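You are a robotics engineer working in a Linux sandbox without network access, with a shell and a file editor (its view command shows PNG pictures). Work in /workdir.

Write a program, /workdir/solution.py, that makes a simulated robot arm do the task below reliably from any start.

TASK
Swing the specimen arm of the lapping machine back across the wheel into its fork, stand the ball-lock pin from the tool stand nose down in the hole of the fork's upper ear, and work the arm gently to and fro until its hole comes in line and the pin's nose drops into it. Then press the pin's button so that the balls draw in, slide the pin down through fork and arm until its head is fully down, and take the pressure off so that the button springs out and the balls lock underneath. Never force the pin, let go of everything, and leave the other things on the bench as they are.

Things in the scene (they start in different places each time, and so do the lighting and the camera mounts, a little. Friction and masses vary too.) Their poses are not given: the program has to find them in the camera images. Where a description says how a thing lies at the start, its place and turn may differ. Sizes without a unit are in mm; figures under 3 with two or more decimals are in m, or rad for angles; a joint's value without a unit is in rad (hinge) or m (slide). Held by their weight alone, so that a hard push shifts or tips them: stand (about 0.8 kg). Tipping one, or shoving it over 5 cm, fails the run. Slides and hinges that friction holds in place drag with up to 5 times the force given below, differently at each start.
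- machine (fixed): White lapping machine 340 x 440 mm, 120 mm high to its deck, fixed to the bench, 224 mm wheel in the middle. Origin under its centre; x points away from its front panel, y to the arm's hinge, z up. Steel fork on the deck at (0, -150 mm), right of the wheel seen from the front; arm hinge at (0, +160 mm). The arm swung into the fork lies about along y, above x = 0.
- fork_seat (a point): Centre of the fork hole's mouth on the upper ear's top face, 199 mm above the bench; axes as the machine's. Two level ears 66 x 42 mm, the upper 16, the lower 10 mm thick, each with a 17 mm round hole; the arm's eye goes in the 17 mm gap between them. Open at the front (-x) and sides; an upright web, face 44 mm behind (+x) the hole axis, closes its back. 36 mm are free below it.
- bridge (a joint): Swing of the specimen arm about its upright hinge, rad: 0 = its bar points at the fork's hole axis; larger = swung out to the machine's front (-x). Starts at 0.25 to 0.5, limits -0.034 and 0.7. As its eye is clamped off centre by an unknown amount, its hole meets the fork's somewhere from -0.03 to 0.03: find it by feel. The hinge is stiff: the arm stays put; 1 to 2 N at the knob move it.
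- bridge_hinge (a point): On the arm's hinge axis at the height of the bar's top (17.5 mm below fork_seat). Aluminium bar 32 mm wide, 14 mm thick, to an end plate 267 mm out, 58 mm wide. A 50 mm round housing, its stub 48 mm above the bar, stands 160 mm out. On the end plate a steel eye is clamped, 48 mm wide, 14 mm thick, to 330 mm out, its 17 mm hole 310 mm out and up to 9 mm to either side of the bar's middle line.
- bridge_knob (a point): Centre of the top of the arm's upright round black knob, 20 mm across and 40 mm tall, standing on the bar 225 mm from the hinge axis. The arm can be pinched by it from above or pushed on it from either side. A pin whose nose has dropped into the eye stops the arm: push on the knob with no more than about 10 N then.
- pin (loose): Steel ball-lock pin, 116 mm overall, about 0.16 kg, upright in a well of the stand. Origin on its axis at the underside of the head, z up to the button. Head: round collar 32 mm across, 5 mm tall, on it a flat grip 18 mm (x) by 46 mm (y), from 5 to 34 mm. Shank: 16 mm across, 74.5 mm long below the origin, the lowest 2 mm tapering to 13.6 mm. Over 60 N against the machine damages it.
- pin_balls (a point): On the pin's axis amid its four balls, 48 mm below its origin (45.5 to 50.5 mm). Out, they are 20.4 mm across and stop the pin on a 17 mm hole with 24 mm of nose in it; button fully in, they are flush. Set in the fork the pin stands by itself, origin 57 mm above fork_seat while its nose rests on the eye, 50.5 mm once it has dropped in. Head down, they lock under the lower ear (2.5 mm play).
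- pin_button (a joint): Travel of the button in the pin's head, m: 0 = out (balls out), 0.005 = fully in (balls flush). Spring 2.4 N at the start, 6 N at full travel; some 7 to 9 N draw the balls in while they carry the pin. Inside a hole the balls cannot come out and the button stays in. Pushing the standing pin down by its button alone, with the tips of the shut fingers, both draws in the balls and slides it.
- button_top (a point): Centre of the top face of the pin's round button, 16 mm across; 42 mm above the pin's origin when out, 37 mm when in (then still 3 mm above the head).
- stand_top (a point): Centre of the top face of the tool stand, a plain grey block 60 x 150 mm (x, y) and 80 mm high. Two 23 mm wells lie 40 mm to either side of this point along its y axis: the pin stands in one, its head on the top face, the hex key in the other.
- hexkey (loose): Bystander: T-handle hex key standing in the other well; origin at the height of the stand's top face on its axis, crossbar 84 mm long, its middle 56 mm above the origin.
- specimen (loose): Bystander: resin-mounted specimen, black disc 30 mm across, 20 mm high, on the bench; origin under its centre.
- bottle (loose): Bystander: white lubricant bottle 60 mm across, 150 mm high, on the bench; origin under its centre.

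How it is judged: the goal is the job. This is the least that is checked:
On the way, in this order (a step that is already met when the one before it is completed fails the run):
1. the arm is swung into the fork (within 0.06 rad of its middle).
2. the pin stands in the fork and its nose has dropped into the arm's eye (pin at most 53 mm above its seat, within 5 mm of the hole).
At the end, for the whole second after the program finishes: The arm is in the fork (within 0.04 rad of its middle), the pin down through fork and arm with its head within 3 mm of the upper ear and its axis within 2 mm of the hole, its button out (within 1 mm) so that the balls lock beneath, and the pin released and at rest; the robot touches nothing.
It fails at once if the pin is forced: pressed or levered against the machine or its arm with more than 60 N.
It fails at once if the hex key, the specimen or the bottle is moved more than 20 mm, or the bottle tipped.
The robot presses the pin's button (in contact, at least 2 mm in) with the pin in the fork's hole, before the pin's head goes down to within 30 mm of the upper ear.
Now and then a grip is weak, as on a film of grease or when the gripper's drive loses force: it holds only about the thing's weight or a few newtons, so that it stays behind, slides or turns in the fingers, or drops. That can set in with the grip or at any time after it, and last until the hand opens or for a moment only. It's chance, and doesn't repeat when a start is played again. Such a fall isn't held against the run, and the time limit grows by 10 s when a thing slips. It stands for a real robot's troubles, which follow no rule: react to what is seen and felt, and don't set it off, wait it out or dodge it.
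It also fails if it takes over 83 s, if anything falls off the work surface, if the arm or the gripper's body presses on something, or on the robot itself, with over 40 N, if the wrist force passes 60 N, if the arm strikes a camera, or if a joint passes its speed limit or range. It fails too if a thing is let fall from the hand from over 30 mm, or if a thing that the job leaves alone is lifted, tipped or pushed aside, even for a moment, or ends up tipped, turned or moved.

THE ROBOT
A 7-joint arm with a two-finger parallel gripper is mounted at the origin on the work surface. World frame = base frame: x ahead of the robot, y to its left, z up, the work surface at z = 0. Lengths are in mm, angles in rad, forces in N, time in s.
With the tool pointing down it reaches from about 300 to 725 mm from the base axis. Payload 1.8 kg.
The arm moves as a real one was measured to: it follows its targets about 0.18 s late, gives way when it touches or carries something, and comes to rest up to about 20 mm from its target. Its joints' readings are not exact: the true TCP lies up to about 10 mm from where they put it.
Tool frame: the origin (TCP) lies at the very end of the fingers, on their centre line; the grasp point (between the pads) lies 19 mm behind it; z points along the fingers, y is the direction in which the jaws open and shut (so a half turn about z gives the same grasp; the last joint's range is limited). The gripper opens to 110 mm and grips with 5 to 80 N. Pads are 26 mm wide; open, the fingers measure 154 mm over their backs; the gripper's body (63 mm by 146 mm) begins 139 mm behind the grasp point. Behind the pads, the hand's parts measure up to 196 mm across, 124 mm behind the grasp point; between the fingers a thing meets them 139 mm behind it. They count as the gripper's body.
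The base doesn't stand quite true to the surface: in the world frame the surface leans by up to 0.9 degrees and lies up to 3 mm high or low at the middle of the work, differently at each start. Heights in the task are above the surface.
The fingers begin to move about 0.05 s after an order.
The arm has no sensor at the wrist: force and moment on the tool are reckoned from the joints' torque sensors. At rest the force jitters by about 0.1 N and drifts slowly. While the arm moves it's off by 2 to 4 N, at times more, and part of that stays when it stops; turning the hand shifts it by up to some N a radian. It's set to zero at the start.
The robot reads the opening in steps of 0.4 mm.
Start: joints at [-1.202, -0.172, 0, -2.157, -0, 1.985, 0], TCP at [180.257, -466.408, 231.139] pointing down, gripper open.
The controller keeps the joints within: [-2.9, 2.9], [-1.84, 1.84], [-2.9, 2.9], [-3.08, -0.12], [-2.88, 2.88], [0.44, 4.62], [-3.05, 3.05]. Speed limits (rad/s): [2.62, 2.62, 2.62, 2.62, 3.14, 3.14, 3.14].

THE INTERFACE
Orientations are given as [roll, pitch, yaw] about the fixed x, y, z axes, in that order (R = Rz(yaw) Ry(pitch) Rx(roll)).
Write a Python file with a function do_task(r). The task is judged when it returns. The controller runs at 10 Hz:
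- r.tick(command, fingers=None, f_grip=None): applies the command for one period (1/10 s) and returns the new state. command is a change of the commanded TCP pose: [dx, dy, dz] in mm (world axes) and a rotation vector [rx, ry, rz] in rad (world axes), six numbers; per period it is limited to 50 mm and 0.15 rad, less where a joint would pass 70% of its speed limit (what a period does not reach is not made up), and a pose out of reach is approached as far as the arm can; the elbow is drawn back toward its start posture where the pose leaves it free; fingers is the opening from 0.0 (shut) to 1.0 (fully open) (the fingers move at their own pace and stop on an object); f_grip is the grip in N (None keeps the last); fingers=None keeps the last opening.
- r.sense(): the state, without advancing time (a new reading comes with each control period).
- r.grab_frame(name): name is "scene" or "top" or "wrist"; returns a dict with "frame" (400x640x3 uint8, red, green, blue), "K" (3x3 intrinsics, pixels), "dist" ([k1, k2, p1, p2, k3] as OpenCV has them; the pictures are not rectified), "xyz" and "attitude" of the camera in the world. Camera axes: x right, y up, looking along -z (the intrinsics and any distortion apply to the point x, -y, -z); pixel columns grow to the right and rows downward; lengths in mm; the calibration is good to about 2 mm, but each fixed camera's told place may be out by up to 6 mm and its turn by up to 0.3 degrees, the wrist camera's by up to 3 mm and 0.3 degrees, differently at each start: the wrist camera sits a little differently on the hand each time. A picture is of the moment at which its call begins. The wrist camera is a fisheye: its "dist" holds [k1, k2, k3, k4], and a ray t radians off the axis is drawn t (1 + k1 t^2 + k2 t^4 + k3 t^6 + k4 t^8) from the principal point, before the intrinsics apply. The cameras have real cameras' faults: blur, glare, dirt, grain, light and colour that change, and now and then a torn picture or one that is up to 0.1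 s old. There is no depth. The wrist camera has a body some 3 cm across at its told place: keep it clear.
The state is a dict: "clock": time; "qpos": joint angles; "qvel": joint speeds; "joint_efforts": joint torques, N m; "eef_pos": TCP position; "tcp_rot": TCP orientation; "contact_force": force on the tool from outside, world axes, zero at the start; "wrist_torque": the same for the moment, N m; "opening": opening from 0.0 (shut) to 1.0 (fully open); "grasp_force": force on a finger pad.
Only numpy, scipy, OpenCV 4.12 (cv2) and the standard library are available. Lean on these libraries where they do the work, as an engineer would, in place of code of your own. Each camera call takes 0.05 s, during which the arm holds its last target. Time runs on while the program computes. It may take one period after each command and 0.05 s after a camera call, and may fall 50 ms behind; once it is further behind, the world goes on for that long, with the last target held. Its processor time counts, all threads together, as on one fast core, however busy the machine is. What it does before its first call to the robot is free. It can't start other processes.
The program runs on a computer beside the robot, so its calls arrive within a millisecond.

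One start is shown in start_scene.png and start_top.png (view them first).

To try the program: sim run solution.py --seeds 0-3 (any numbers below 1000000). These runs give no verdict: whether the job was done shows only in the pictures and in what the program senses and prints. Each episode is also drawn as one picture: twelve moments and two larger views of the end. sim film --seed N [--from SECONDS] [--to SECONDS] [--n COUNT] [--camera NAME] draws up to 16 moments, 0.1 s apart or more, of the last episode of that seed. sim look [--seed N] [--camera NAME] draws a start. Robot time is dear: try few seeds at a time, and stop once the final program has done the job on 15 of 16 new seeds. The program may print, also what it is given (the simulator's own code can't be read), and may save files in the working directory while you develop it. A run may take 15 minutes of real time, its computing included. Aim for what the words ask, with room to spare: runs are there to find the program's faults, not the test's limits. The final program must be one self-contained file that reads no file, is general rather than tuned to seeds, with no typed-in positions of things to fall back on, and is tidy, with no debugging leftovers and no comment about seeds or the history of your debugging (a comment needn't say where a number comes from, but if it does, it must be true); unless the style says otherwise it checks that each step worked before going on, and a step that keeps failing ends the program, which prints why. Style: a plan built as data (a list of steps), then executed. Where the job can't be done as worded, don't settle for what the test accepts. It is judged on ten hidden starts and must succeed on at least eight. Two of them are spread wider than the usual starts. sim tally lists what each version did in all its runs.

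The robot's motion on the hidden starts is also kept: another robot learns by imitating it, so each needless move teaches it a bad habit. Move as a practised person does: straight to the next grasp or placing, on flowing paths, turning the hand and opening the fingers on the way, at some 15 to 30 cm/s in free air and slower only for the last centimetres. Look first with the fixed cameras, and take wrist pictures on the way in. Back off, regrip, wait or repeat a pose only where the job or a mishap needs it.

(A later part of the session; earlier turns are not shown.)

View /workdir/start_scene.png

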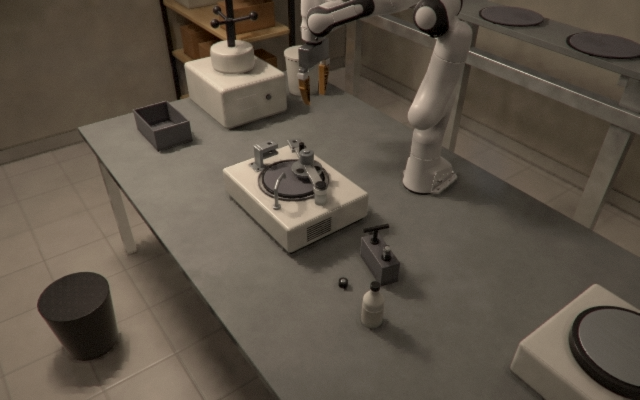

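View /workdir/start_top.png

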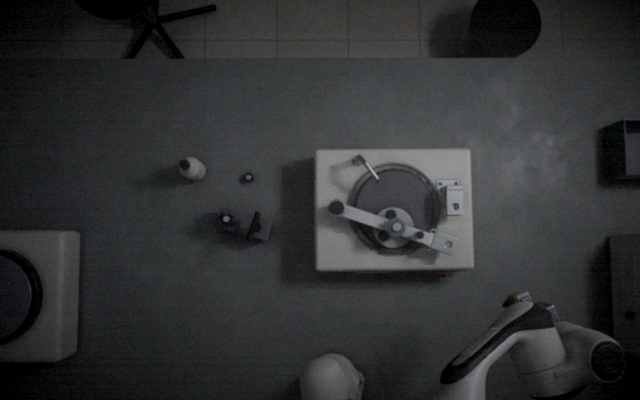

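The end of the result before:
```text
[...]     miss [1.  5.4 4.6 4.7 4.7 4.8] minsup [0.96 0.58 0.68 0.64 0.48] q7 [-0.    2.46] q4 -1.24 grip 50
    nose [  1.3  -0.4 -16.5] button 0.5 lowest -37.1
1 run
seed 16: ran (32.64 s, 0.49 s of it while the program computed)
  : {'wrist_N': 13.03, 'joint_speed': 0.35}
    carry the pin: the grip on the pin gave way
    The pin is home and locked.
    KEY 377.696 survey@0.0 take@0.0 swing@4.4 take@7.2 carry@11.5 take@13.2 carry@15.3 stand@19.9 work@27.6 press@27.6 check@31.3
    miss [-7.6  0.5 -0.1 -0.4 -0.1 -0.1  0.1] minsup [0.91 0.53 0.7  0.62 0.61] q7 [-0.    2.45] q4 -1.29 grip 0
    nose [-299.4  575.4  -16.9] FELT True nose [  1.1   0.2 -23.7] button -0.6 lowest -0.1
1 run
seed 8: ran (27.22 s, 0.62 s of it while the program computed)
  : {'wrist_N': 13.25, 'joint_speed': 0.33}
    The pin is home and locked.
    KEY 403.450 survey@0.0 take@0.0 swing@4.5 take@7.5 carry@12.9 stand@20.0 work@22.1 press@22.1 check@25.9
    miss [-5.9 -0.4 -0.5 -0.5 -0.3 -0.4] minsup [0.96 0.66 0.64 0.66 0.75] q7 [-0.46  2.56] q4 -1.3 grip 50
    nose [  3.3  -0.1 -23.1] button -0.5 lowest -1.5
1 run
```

```bash
cd /workdir; python3 show.py t 13 20.2 33 4 | cut -c1-34,68-; python3 show.py i 13 16 40; sed -n '/^# -* the job/,$p' solution.py; awk 'length>120' solution.py; wc -l solution.py
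```

View /workdir/o.png

```text
20.45 work  [ 635.5 -335.1  312.5].1  1.2] F [3.9 1.6 0.1] 42.0 0
20.85 work  [ 633.7 -316.2  317.1].2  0.2] F [3.2 1.9 0.6] 42.0 0
21.25 work  [ 629.3 -290.   316.6] 0.2] F [2.5 1.  1.6] 42.0 0
21.65 work  [ 626.1 -266.5  307.2]-0.9] F [2.4 1.4 0.9] 42.0 0
22.05 work  [ 626.5 -252.2  282.3]-0.4] F [1.7 1.6 0.7] 42.0 0
22.45 work  [ 624.8 -250.   254.6].3 -0.2] F [1.5 1.3 1.4] 42.0 0
22.85 work  [ 622.6 -251.7  226.5] 0.1] F [2.3 2.4 1.3] 42.0 0
23.25 work  [ 623.5 -249.2  203.7] 0.8] F [ 1.4  1.8 -0.4] 42.0 0
23.65 work  [ 623.1 -250.4  201.5]6] F [1.9 1.3 0.7] 17.5 25
24.05 work  [ 623.4 -250.4  201.6]-0.1] F [-1.7  1.4  0.2] 17.5 25
24.45 work  [ 624.7 -250.5  201.6]-0.1] F [-1.9  0.8 -0.7] 17.5 25
24.85 work  [ 627.3 -250.8  201.6] 0. ] F [-1.2  1.9 -0.6] 17.5 25
25.25 work  [ 625.6 -250.6  201.5] 0.1] F [3.9 0.3 0.1] 17.5 25
25.65 work  [ 621.1 -250.3  201.5] 0. ] F [4.9 0.7 1.1] 17.5 25
26.05 work  [ 619.4 -250.1  201.6]2.1 1.2 0.8] 17.5 25
26.45 work  [ 620.9 -250.2  201.6]-0.1] F [-0.8  2.   0.8] 17.5 25
26.85 work  [ 621.3 -250.1  201.6]-0.1] F [-4.7  1.8  0.8] 17.5 25
27.25 work  [ 621.1 -250.2  201.5]-0.5  3.4  1.4] 17.5 25
27.65 work  [ 619.7 -250.   201.4] 0.1] F [5.  1.8 1.5] 17.5 25
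28.05 work  [ 618.9 -250.   201.4].4  0.1] F [5.8 1.5 1.7] 17.5 25
28.45 work  [ 618.7 -249.9  201.3].6  0.1] F [7.  0.6 1.5] 17.5 25
28.85 work  [ 618.9 -249.9  201.5]3.7 0.2 1.2] 17.5 25
29.25 work  [ 619.6 -250.   201.5] 0. ] F [1.6 1.  1. ] 26.6 0
29.65 press [ 620.7 -249.4  203.6] 0.4] F [ 2.2  1.1 -1.5] 42.0 0
30.05 press [ 620.1 -249.7  229.4]-0.4] F [ 1.8  0.7 -0.1] 42.0 0
30.45 press [ 619.9 -249.7  256.7]-0.4] F [ 1.6  1.4 -0.7] 42.0 0
30.85 press [ 618.4 -252.4  285.4]-0.8] F [ 1.3  3.  -0.2] 42.0 0
31.25 press [ 619.1 -265.4  309.1]-0.8] F [ 1.4  2.1 -0.5] 32.9 0
31.65 press [ 620.8 -289.7  318.2].1 -0.6] F [3.1 1.9 1.3] 0.4 0
32.10 press [ 622.5 -320.6  314.9] 0.4] F [3.3 2.  0.8] 0.4 0
32.50 press [ 623.2 -332.   306.4] 1. ] F [3.7 2.6 1.2] 0.4 0
32.90 press [ 624.5 -333.3  294.5]-0.3] F [3.2 2.2 4.7] 0.4 2
# ---------------------------------------------------------------- the job

GRASP_TILT = 0.25         # lets the wrist camera see the nose past the pin's head
GRASP_HEIGHT = 14.5       # of the fingertips above the pin's origin
PIN_WEIGHT = 1.6
PIN_GRIP = 50.0
EMPTY = 7.0               # opening below which the fingers hold nothing
OPEN = 42.0               # opening that clears the knob and the pin's head
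DROPPED = 21.0            # depth of the nose midway between resting on the eye and in it
PRESSED_BUTTON = np.array([0, 0, 37.0])


class Job:
    """The steps of the plan and what they know of the scene."""

    def __init__(self, r):
        self.r = r
        self.hand = Hand(r)
        self.camera = WristCamera(r)
        self.machine = self.well = self.pin = None
        self.held = None
        self.sightings = []               # what the wrist camera has seen on the present approach
        self.nose_in_eye = False
        self.knob_rest = None             # the force reading before the knob was pinched
        self.drag = 6.0                   # how far the hand's spring must be wound up to move the knob

    # ---- looking

    def view(self):
        return self.camera.look(self.hand.state)

    def look_at_machine(self, behind=(), view=None):
        seen = see_machine(view or self.view(), self.machine, not (self.sightings or behind), behind)
        if seen:
            self.machine = seen
            self.sightings.append(seen)
        return seen

    def look_at_stand(self):
        seen = see_stand(self.view(), self.well)
        if seen:
            self.well, pin = seen
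            self.sightings.append(pin)
            height = max(at.p[2] for at in self.sightings[-2:])      # a late picture makes it look too low
            self.pin = Pose(np.r_[pin.p[:2], height], pin.R)
        return seen

    def look_at_nose_and_fork(self):
        view, distance = self.view(), norm(self.nose())
        self.held.update(view, nose_clear=distance > 28)
        if distance < 180 and self.look_at_machine([(HEAD + SHANK, self.hand.pose @ self.held.pose)], view):
            place = np.median([seen.seat.p for seen in self.sightings[-3:]], axis=0)
            self.machine = self.machine._replace(seat=Pose(place, self.machine.seat.R))

    def look_at_standing_pin(self):
        spread = [2, 2, 0.7, 0.01, 0.01, 0.1]
        self.pin = see_pin(self.view(), HEAD, self.pin, spread, 7) or self.pin

    # ---- poses

    def stretch(self, near, far):
        """0 with the fork up to `near` from the base, 1 from `far` on, where the wrist must lean in."""
        return smoothstep((norm(self.machine.seat.p[:2]) - near) / (far - near))

    def knob_grasp(self, swing=None):
        arm = arm_pose(self.machine.seat, self.machine.swing if swing is None else swing)
        return Pose(arm(KNOB - 22 * Z), pointing_down(arm.yaw - np.pi / 2, lean=0.14 * self.stretch(640, 750)))

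    def knob_angle(self):
        """The swing that the fingers' place stands for."""
        x, y, _ = self.machine.seat.inverse()(self.hand.pose(-11 * Z)) - HINGE
        return np.arctan2(-x, -y)

    # ---- moves shared by steps

    def reach_for(self, thing, goal, height, rise, drop, looks=(), look=None):
        """Travel to a grasp with the fingers open, and back out if they land on something."""
        hand, rest = self.hand, self.hand.force[2]
        hand.set_fingers(OPEN)
        if not hand.travel(goal, height, rise, drop, looks, look, lambda gone: hand.force[2] - rest > 9):
            hand.relax()
            above = Pose(hand.ref.p + 35 * Z, hand.ref.R)
            hand.travel(lambda: above, 0, 0, 0)
            raise StepFailed(f"the fingers landed on something on the way to {thing}")

    def is_over(self, point):
        return norm((self.hand.ref.p - point)[:2]) < 40

    def pinch_knob(self):
        self.knob_rest = self.hand.force
        self.hand.work_fingers(0, 25)
        if not 13 < self.hand.opening < 25:
            self.hand.work_fingers(OPEN)
            raise StepFailed("the knob is not between the fingers")

    def move_knob(self, target, cruise, limit, wind_up, look=False):
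        """Swing the pinched knob to `target`; False if that takes over `limit` in force or `wind_up` in lead."""
        hand, radius, first = self.hand, -KNOB[1], self.knob_angle()
        hand.relax()
        start, hinge, up = hand.ref, self.machine.seat(HINGE), self.machine.seat.R[:, 2]
        sense, slack = np.sign(target - self.machine.swing), self.machine.swing - first
        gone, speed, lead = 0.0, 0.0, 0.8 * self.drag
        while True:
            left = (target - slack - first) * sense * radius - gone
            speed = min(cruise, speed + 35, 4 + 2.4 * max(left, 0))
            gone += speed * PERIOD
            R = turn(-sense * gone / radius * up)
            p = hinge + R @ (start.p - hinge)
            way = unit(np.cross(p - hinge, up)) * sense
            lag = 1000 * hand.error[:3] @ way
            lead += 0.15 * np.clip(lag, -12, 12) + 0.3 * np.clip(lag, -2, 2)
            before = self.knob_angle()
            hand.step(Pose(p, R @ start.R), give=way, lead=lead + 0.04 * speed)
            self.machine = self.machine._replace(swing=self.knob_angle() + slack)
            coast = 1.2 * np.clip(self.knob_angle() - before, -0.8 / radius, 0.8 / radius)
            if look and left < 4:
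                self.look_at_machine()
                look, slack = False, self.machine.swing - self.knob_angle()
            arrived = (target - self.machine.swing - coast) * sense <= 0
            if arrived or (self.knob_rest - hand.force) @ way > limit or lead + lag > wind_up:
                break
        if arrived and gone > 20:
            self.drag = max(lead + lag, 2)
        self.ease_off()
        return arrived

    def ease_off(self):
        self.hand.relax()
        self.hand.step()
        self.hand.step()

    def feed_down(self, place, floor, speed, limit, rest):
        """Lower the hand over place() to `floor`, or until it is stopped with limit() more force than `rest`."""
        hand, pace = self.hand, 0.0
        while hand.pose.p[2] > floor and hand.pose.p[2] - hand.ref.p[2] < 60:
            before, pace = hand.pose.p[2], min(speed, pace + 15)
            aim = between(hand.ref, place(), 0.5)
            hand.step(Pose(np.r_[aim.p[:2], hand.ref.p[2] - pace * PERIOD], aim.R), give=-Z)
            force, moved = hand.force[2] - rest, before - hand.pose.p[2]
            if force > limit() and moved < 0.6 or force > limit() + 8:
                break

    # ---- steps

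    def survey(self):
        views = [View(self.r.grab_frame(name)) for name in ("top", "scene")]
        if not self.camera.calibrate():
            self.camera.calibrate()
        score, seat, swing = find_machine(views)
        if score < 0.3:
            raise StepFailed("the machine is not to be seen")
        self.machine = Machine(seat, swing, 0.0)
        score, self.well = find_stand(views)
        if score < 0.3:
            raise StepFailed("the stand with the pin is not to be seen")
        self.pin = self.well

    def take_knob(self):
        self.sightings = []
        if self.is_over(self.knob_grasp().p):
            self.look_at_machine()
            self.reach_for("the knob", self.knob_grasp, 0, 0, 0)
        else:
            self.reach_for("the knob", self.knob_grasp, self.machine.seat.p[2] + 72, 0, 38,
                           (130, 75, 40), self.look_at_machine)
        self.pinch_knob()
        if not (self.look_at_machine() or self.look_at_machine()):
            self.hand.work_fingers(OPEN)
            raise StepFailed("the wrist camera does not find the fork and the arm")

    def swing_arm_in(self):
        for attempt in range(3):
            short = np.sign(self.machine.swing - self.machine.in_line) * 0.8 / EYE_REACH      # it runs on a little
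            self.move_knob(self.machine.in_line + short, 150, 16, 70, look=attempt == 0)
            self.look_at_machine() or self.look_at_machine()
            if abs(self.machine.swing - self.machine.in_line) * EYE_REACH < 1.6:
                break
        self.hand.work_fingers(OPEN)
        if abs(self.machine.swing) > 0.05:
            raise StepFailed("the arm does not go into the fork", "take the knob")

    def take_pin(self):
        hand = self.hand

        def last_joint(yaw):
            wrist = self.pin.p - 350 * pointing_down(yaw, GRASP_TILT)[:, 2]
            return wrap(np.arctan2(wrist[1], wrist[0]) - yaw - 1.3) + 1.3

        def grasp():
            """Square to the flats, as far as the last joint turns; the squeeze turns the pin the rest."""
            yaw = self.pin.yaw + side
            R = pointing_down(yaw + max(last_joint(yaw) - 2.87, 0), GRASP_TILT)
            return Pose(self.pin(22 * Z) + R[:, 2] * (22 - GRASP_HEIGHT), R)

        side = min((-np.pi / 2, np.pi / 2), key=lambda quarter: abs(last_joint(self.well.yaw + quarter) - 1.3))
        if self.is_over(self.pin.p):
            side = np.sign(wrap(hand.ref.yaw - self.well.yaw)) * np.pi / 2
        upright = turn(np.cross(self.well.R[:, 2], self.machine.seat.R[:, 2] + Z) / 2)
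        self.well, self.sightings = Pose(self.well.p, upright @ self.well.R), []
        if self.is_over(self.pin.p):
            if not (self.look_at_stand() or self.look_at_stand()):
                raise StepFailed("the pin is not to be seen in its well")
            above = hand.ref.p[2] - grasp().p[2]
            self.reach_for("the pin", grasp, 0, 0, max(above / 2, 0),
                           (38,) if above > 60 else (), self.look_at_stand)
        else:
            self.reach_for("the pin", grasp, self.machine.seat.p[2] + 68, 30, 65,
                           (170, 85, 38), self.look_at_stand)
        hand.work_fingers(0, PIN_GRIP)
        if not 13 < hand.opening < 21:
            hand.work_fingers(OPEN)
            raise StepFailed("the pin's head is not between the fingers")
        self.held = HeldPin(hand.pose.inverse() @ self.pin, self.camera.mount)

    def over_hole(self, height):
        """The tool pose that holds the pin upright with its nose `height` above the fork's hole."""
        seat = self.machine.seat.p
        R = pointing_down(np.arctan2(seat[1], seat[0]) - 1.25 - 1.4 * self.stretch(540, 740), GRASP_TILT)
        R = turn(np.cross(R @ self.held.pose.R[:, 2], self.machine.seat.R[:, 2])) @ R
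        return Pose(seat + height * Z - R @ self.held.nose, R)

    def nose(self):
        """Where the held pin's nose is, from the fork's seat."""
        return self.hand.pose(self.held.nose) - self.machine.seat.p

    def carry_pin(self):
        hand, start, rest = self.hand, self.hand.ref, self.hand.force[2]

        def grip_fails(gone):
            weak = hand.state["grasp_force"] < 0.8 * PIN_GRIP
            if weak:
                hand.set_fingers(0, 80)
            return hand.opening < EMPTY or weak and gone < 25

        self.sightings = []
        hand.tip, hand.payload = self.held.nose, PIN_WEIGHT
        if hand.travel(lambda: self.over_hole(6), self.over_hole(58).p[2], 88, 14, (330, 100, 35, 14, 5),
                       self.look_at_nose_and_fork, grip_fails, creep=15):
            return
        if not self.is_over(self.well.p):
            raise JobLost("the pin slipped out of the fingers on the way, and a fallen pin can't be picked up")
        if hand.opening > EMPTY:
            self.feed_down(lambda: start, start.p[2] + 4, 50, lambda: 5, rest)
        self.release_pin()
        raise StepFailed("the grip on the pin gave way", "take the pin")

    def release_pin(self):
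        self.hand.tip, self.hand.payload = np.zeros(3), 0.0
        self.hand.relax()
        self.hand.work_fingers(OPEN)

    def feel_for_hole(self):
        """With the nose pressed lightly on the ear, slide it in a widening spiral until it sinks."""
        hand = self.hand
        hand.relax()
        self.look_at_nose_and_fork()
        sight = (hand.pose @ self.camera.mount).p - self.machine.seat.p
        ear = self.nose()[2]
        centre = self.over_hole(ear)
        middle = centre.p + np.clip(ear, -5, 5) * sight / sight[2] * (1, 1, 0)     # touch corrects the depth seen
        for angle in np.r_[np.zeros(4), np.sqrt(np.arange(70)) * 2.4]:
            p = middle + 0.22 * angle * np.array([np.cos(angle), np.sin(angle), 0])
            hand.step(between(hand.ref, Pose(p - 8 * Z, centre.R), 0.7), give=-Z)
            if self.nose()[2] < ear - 2:
                return True
        return False

    def stand_pin_in_fork(self):
        hand = self.hand

        def place():
            """Over the hole as seen until the nose is in; from there on the hole guides it."""
            aim = self.over_hole(0)
            return aim if self.nose()[2] > -6 else Pose(aim.p + self.nose(), aim.R)

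        for _ in range(10):
            if norm(self.nose()[:2]) < 0.8:
                break
            hand.step(self.over_hole(6))
        rest = hand.force[2]
        self.feed_down(place, self.over_hole(-32).p[2], 30, lambda: 4 if self.nose()[2] > -8 else 6, rest)
        if self.nose()[2] > -8 and self.feel_for_hole():
            self.feed_down(lambda: hand.pose, self.over_hole(-32).p[2], 30, lambda: 6, rest)
        self.ease_off()
        seen = any(self.held.update(self.view(), nose_clear=False) for _ in range(2))
        depth = -self.nose()[2]
        if not seen or depth < 13 or norm(self.nose()[:2]) > 8:
            hand.travel(lambda: self.over_hole(35), 0, max(depth, 0) + 5, 0)
            self.look_at_nose_and_fork()
            hand.tip = self.held.nose
            hand.travel(lambda: self.over_hole(6), 0, 0, 8, (14, 5), self.look_at_nose_and_fork, creep=15)
            raise StepFailed("the pin's nose does not enter the fork")
        self.pin, self.nose_in_eye = hand.pose @ self.held.pose, depth > DROPPED
        self.release_pin()

    def work_arm(self):
        """Unless the nose has already found the eye, work the arm to and fro until the pin stops it both ways."""
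        if self.nose_in_eye:
            return
        hand, top = self.hand, self.pin(BUTTON)[2] + 8
        if self.is_over(self.knob_grasp().p):
            self.reach_for("the knob", self.knob_grasp, 0, 0, 0)
        else:
            self.reach_for("the knob", self.knob_grasp, top + 12, max(top - hand.ref.p[2], 0), 60)
        self.pinch_knob()
        sense, stops = 1 if self.machine.in_line > self.machine.swing else -1, []
        for stroke in (0.014, 0.02, 0.03, 0.04, 0.065, 0.065, 0.065, 0.065):
            target = stops[0] + sense * 0.02 if stops else self.machine.in_line + sense * stroke
            free = self.move_knob(np.clip(target, -0.04, 0.04), 10, 10, self.drag + 12)
            stops = [] if free else stops[-1:] + [self.machine.swing]
            self.nose_in_eye = len(stops) == 2 and abs(stops[1] - stops[0]) * EYE_REACH < 5
            if self.nose_in_eye:
                self.move_knob(0.35 * stops[0] + 0.65 * stops[1], 6, 10, self.drag + 4)      # leave the pin slack
                break
            sense, stops = -sense, stops[-1:]
        hand.work_fingers(OPEN)
        if not self.nose_in_eye:
            raise StepFailed("the pin's nose does not drop into the eye")

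    def press_pin_home(self):
        hand, seat = self.hand, self.machine.seat
        share = self.stretch(630, 760)
        R = pointing_down(self.over_hole(0).yaw if share else hand.ref.yaw, GRASP_TILT * share)
        touch = 8 * min(1, 3 * share) * X         # a tilted fingertip touches towards its lower corner

        def on_button(height):
            return Pose(self.pin(BUTTON) + height * Z - R @ touch, R)

        def to_go():
            return hand.pose(touch)[2] - seat(PRESSED_BUTTON)[2]

        def on_axis():
            return between(Pose(seat(PRESSED_BUTTON) - R @ touch, R), on_button(0), np.clip(to_go() / 25 - 1, 0, 1))

        def shut_when_clear(gone):
            if hand.pose(touch)[2] > self.pin(BUTTON)[2] + 3:
                hand.set_fingers(0, 30)

        beside = not self.is_over(self.pin.p)
        hand.travel(lambda: on_button(9), on_button(20 if beside else 0).p[2], 60 if beside else 0, 0, (22,),
                    self.look_at_standing_pin, shut_when_clear, creep=45)
        hand.set_fingers(0, 30)
        for _ in range(5):
            if hand.opening > 32:
                hand.step()
        self.feed_down(on_axis, seat.p[2] + 28, 50, lambda: 11 if to_go() < 5 else 18, hand.force[2])
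        left = to_go()
        hand.relax()
        clear = Pose(hand.ref.p + (80 if left < -7 else 45 if left < 8 else 20) * Z, hand.ref.R)
        hand.travel(lambda: clear, 0, 0, 0, watch=lambda gone: gone > 18 and hand.set_fingers(OPEN), creep=60)
        if left < -7:
            raise StepFailed("the fingers have missed the button")
        if left >= 8:
            self.pin, self.nose_in_eye = Pose(seat(left * Z), self.pin.R), False
            raise StepFailed(f"the pin stops {left:.0f} mm short", "work the arm")
        self.pin = Pose(seat.p, self.pin.R)

    def check_lock(self):
        for _ in range(3):
            button = see_button(self.view(), self.machine.seat)
            if button is not None and button < 2.5:
                return
        raise StepFailed("the pin is not seen to be down with its button out", "press the pin home")


Step = namedtuple("Step", "name action tries")

PLAN = [
    Step("survey", Job.survey, 3),
    Step("take the knob", Job.take_knob, 3),
    Step("swing the arm in", Job.swing_arm_in, 2),
    Step("take the pin", Job.take_pin, 4),
    Step("carry the pin", Job.carry_pin, 4),
    Step("stand the pin in the fork", Job.stand_pin_in_fork, 3),
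    Step("work the arm", Job.work_arm, 3),
    Step("press the pin home", Job.press_pin_home, 3),
    Step("check the lock", Job.check_lock, 2),
]


def do_task(r):
    job = Job(r)
    names = [step.name for step in PLAN]
    failures = dict.fromkeys(names, 0)
    index = 0
    while index < len(PLAN):
        step = PLAN[index]
        try:
            step.action(job)
            index += 1
        except StepFailed as failure:
            failures[step.name] += 1
            print(f"{step.name}: {failure}")
            if failures[step.name] >= step.tries:
                print(f"Giving up: '{step.name}' keeps failing.")
                return
            index = names.index(failure.resume or step.name)
        except JobLost as failure:
            print(f"Giving up: {failure}.")
            return
    print("The pin is home and locked.")
1193 solution.py
```

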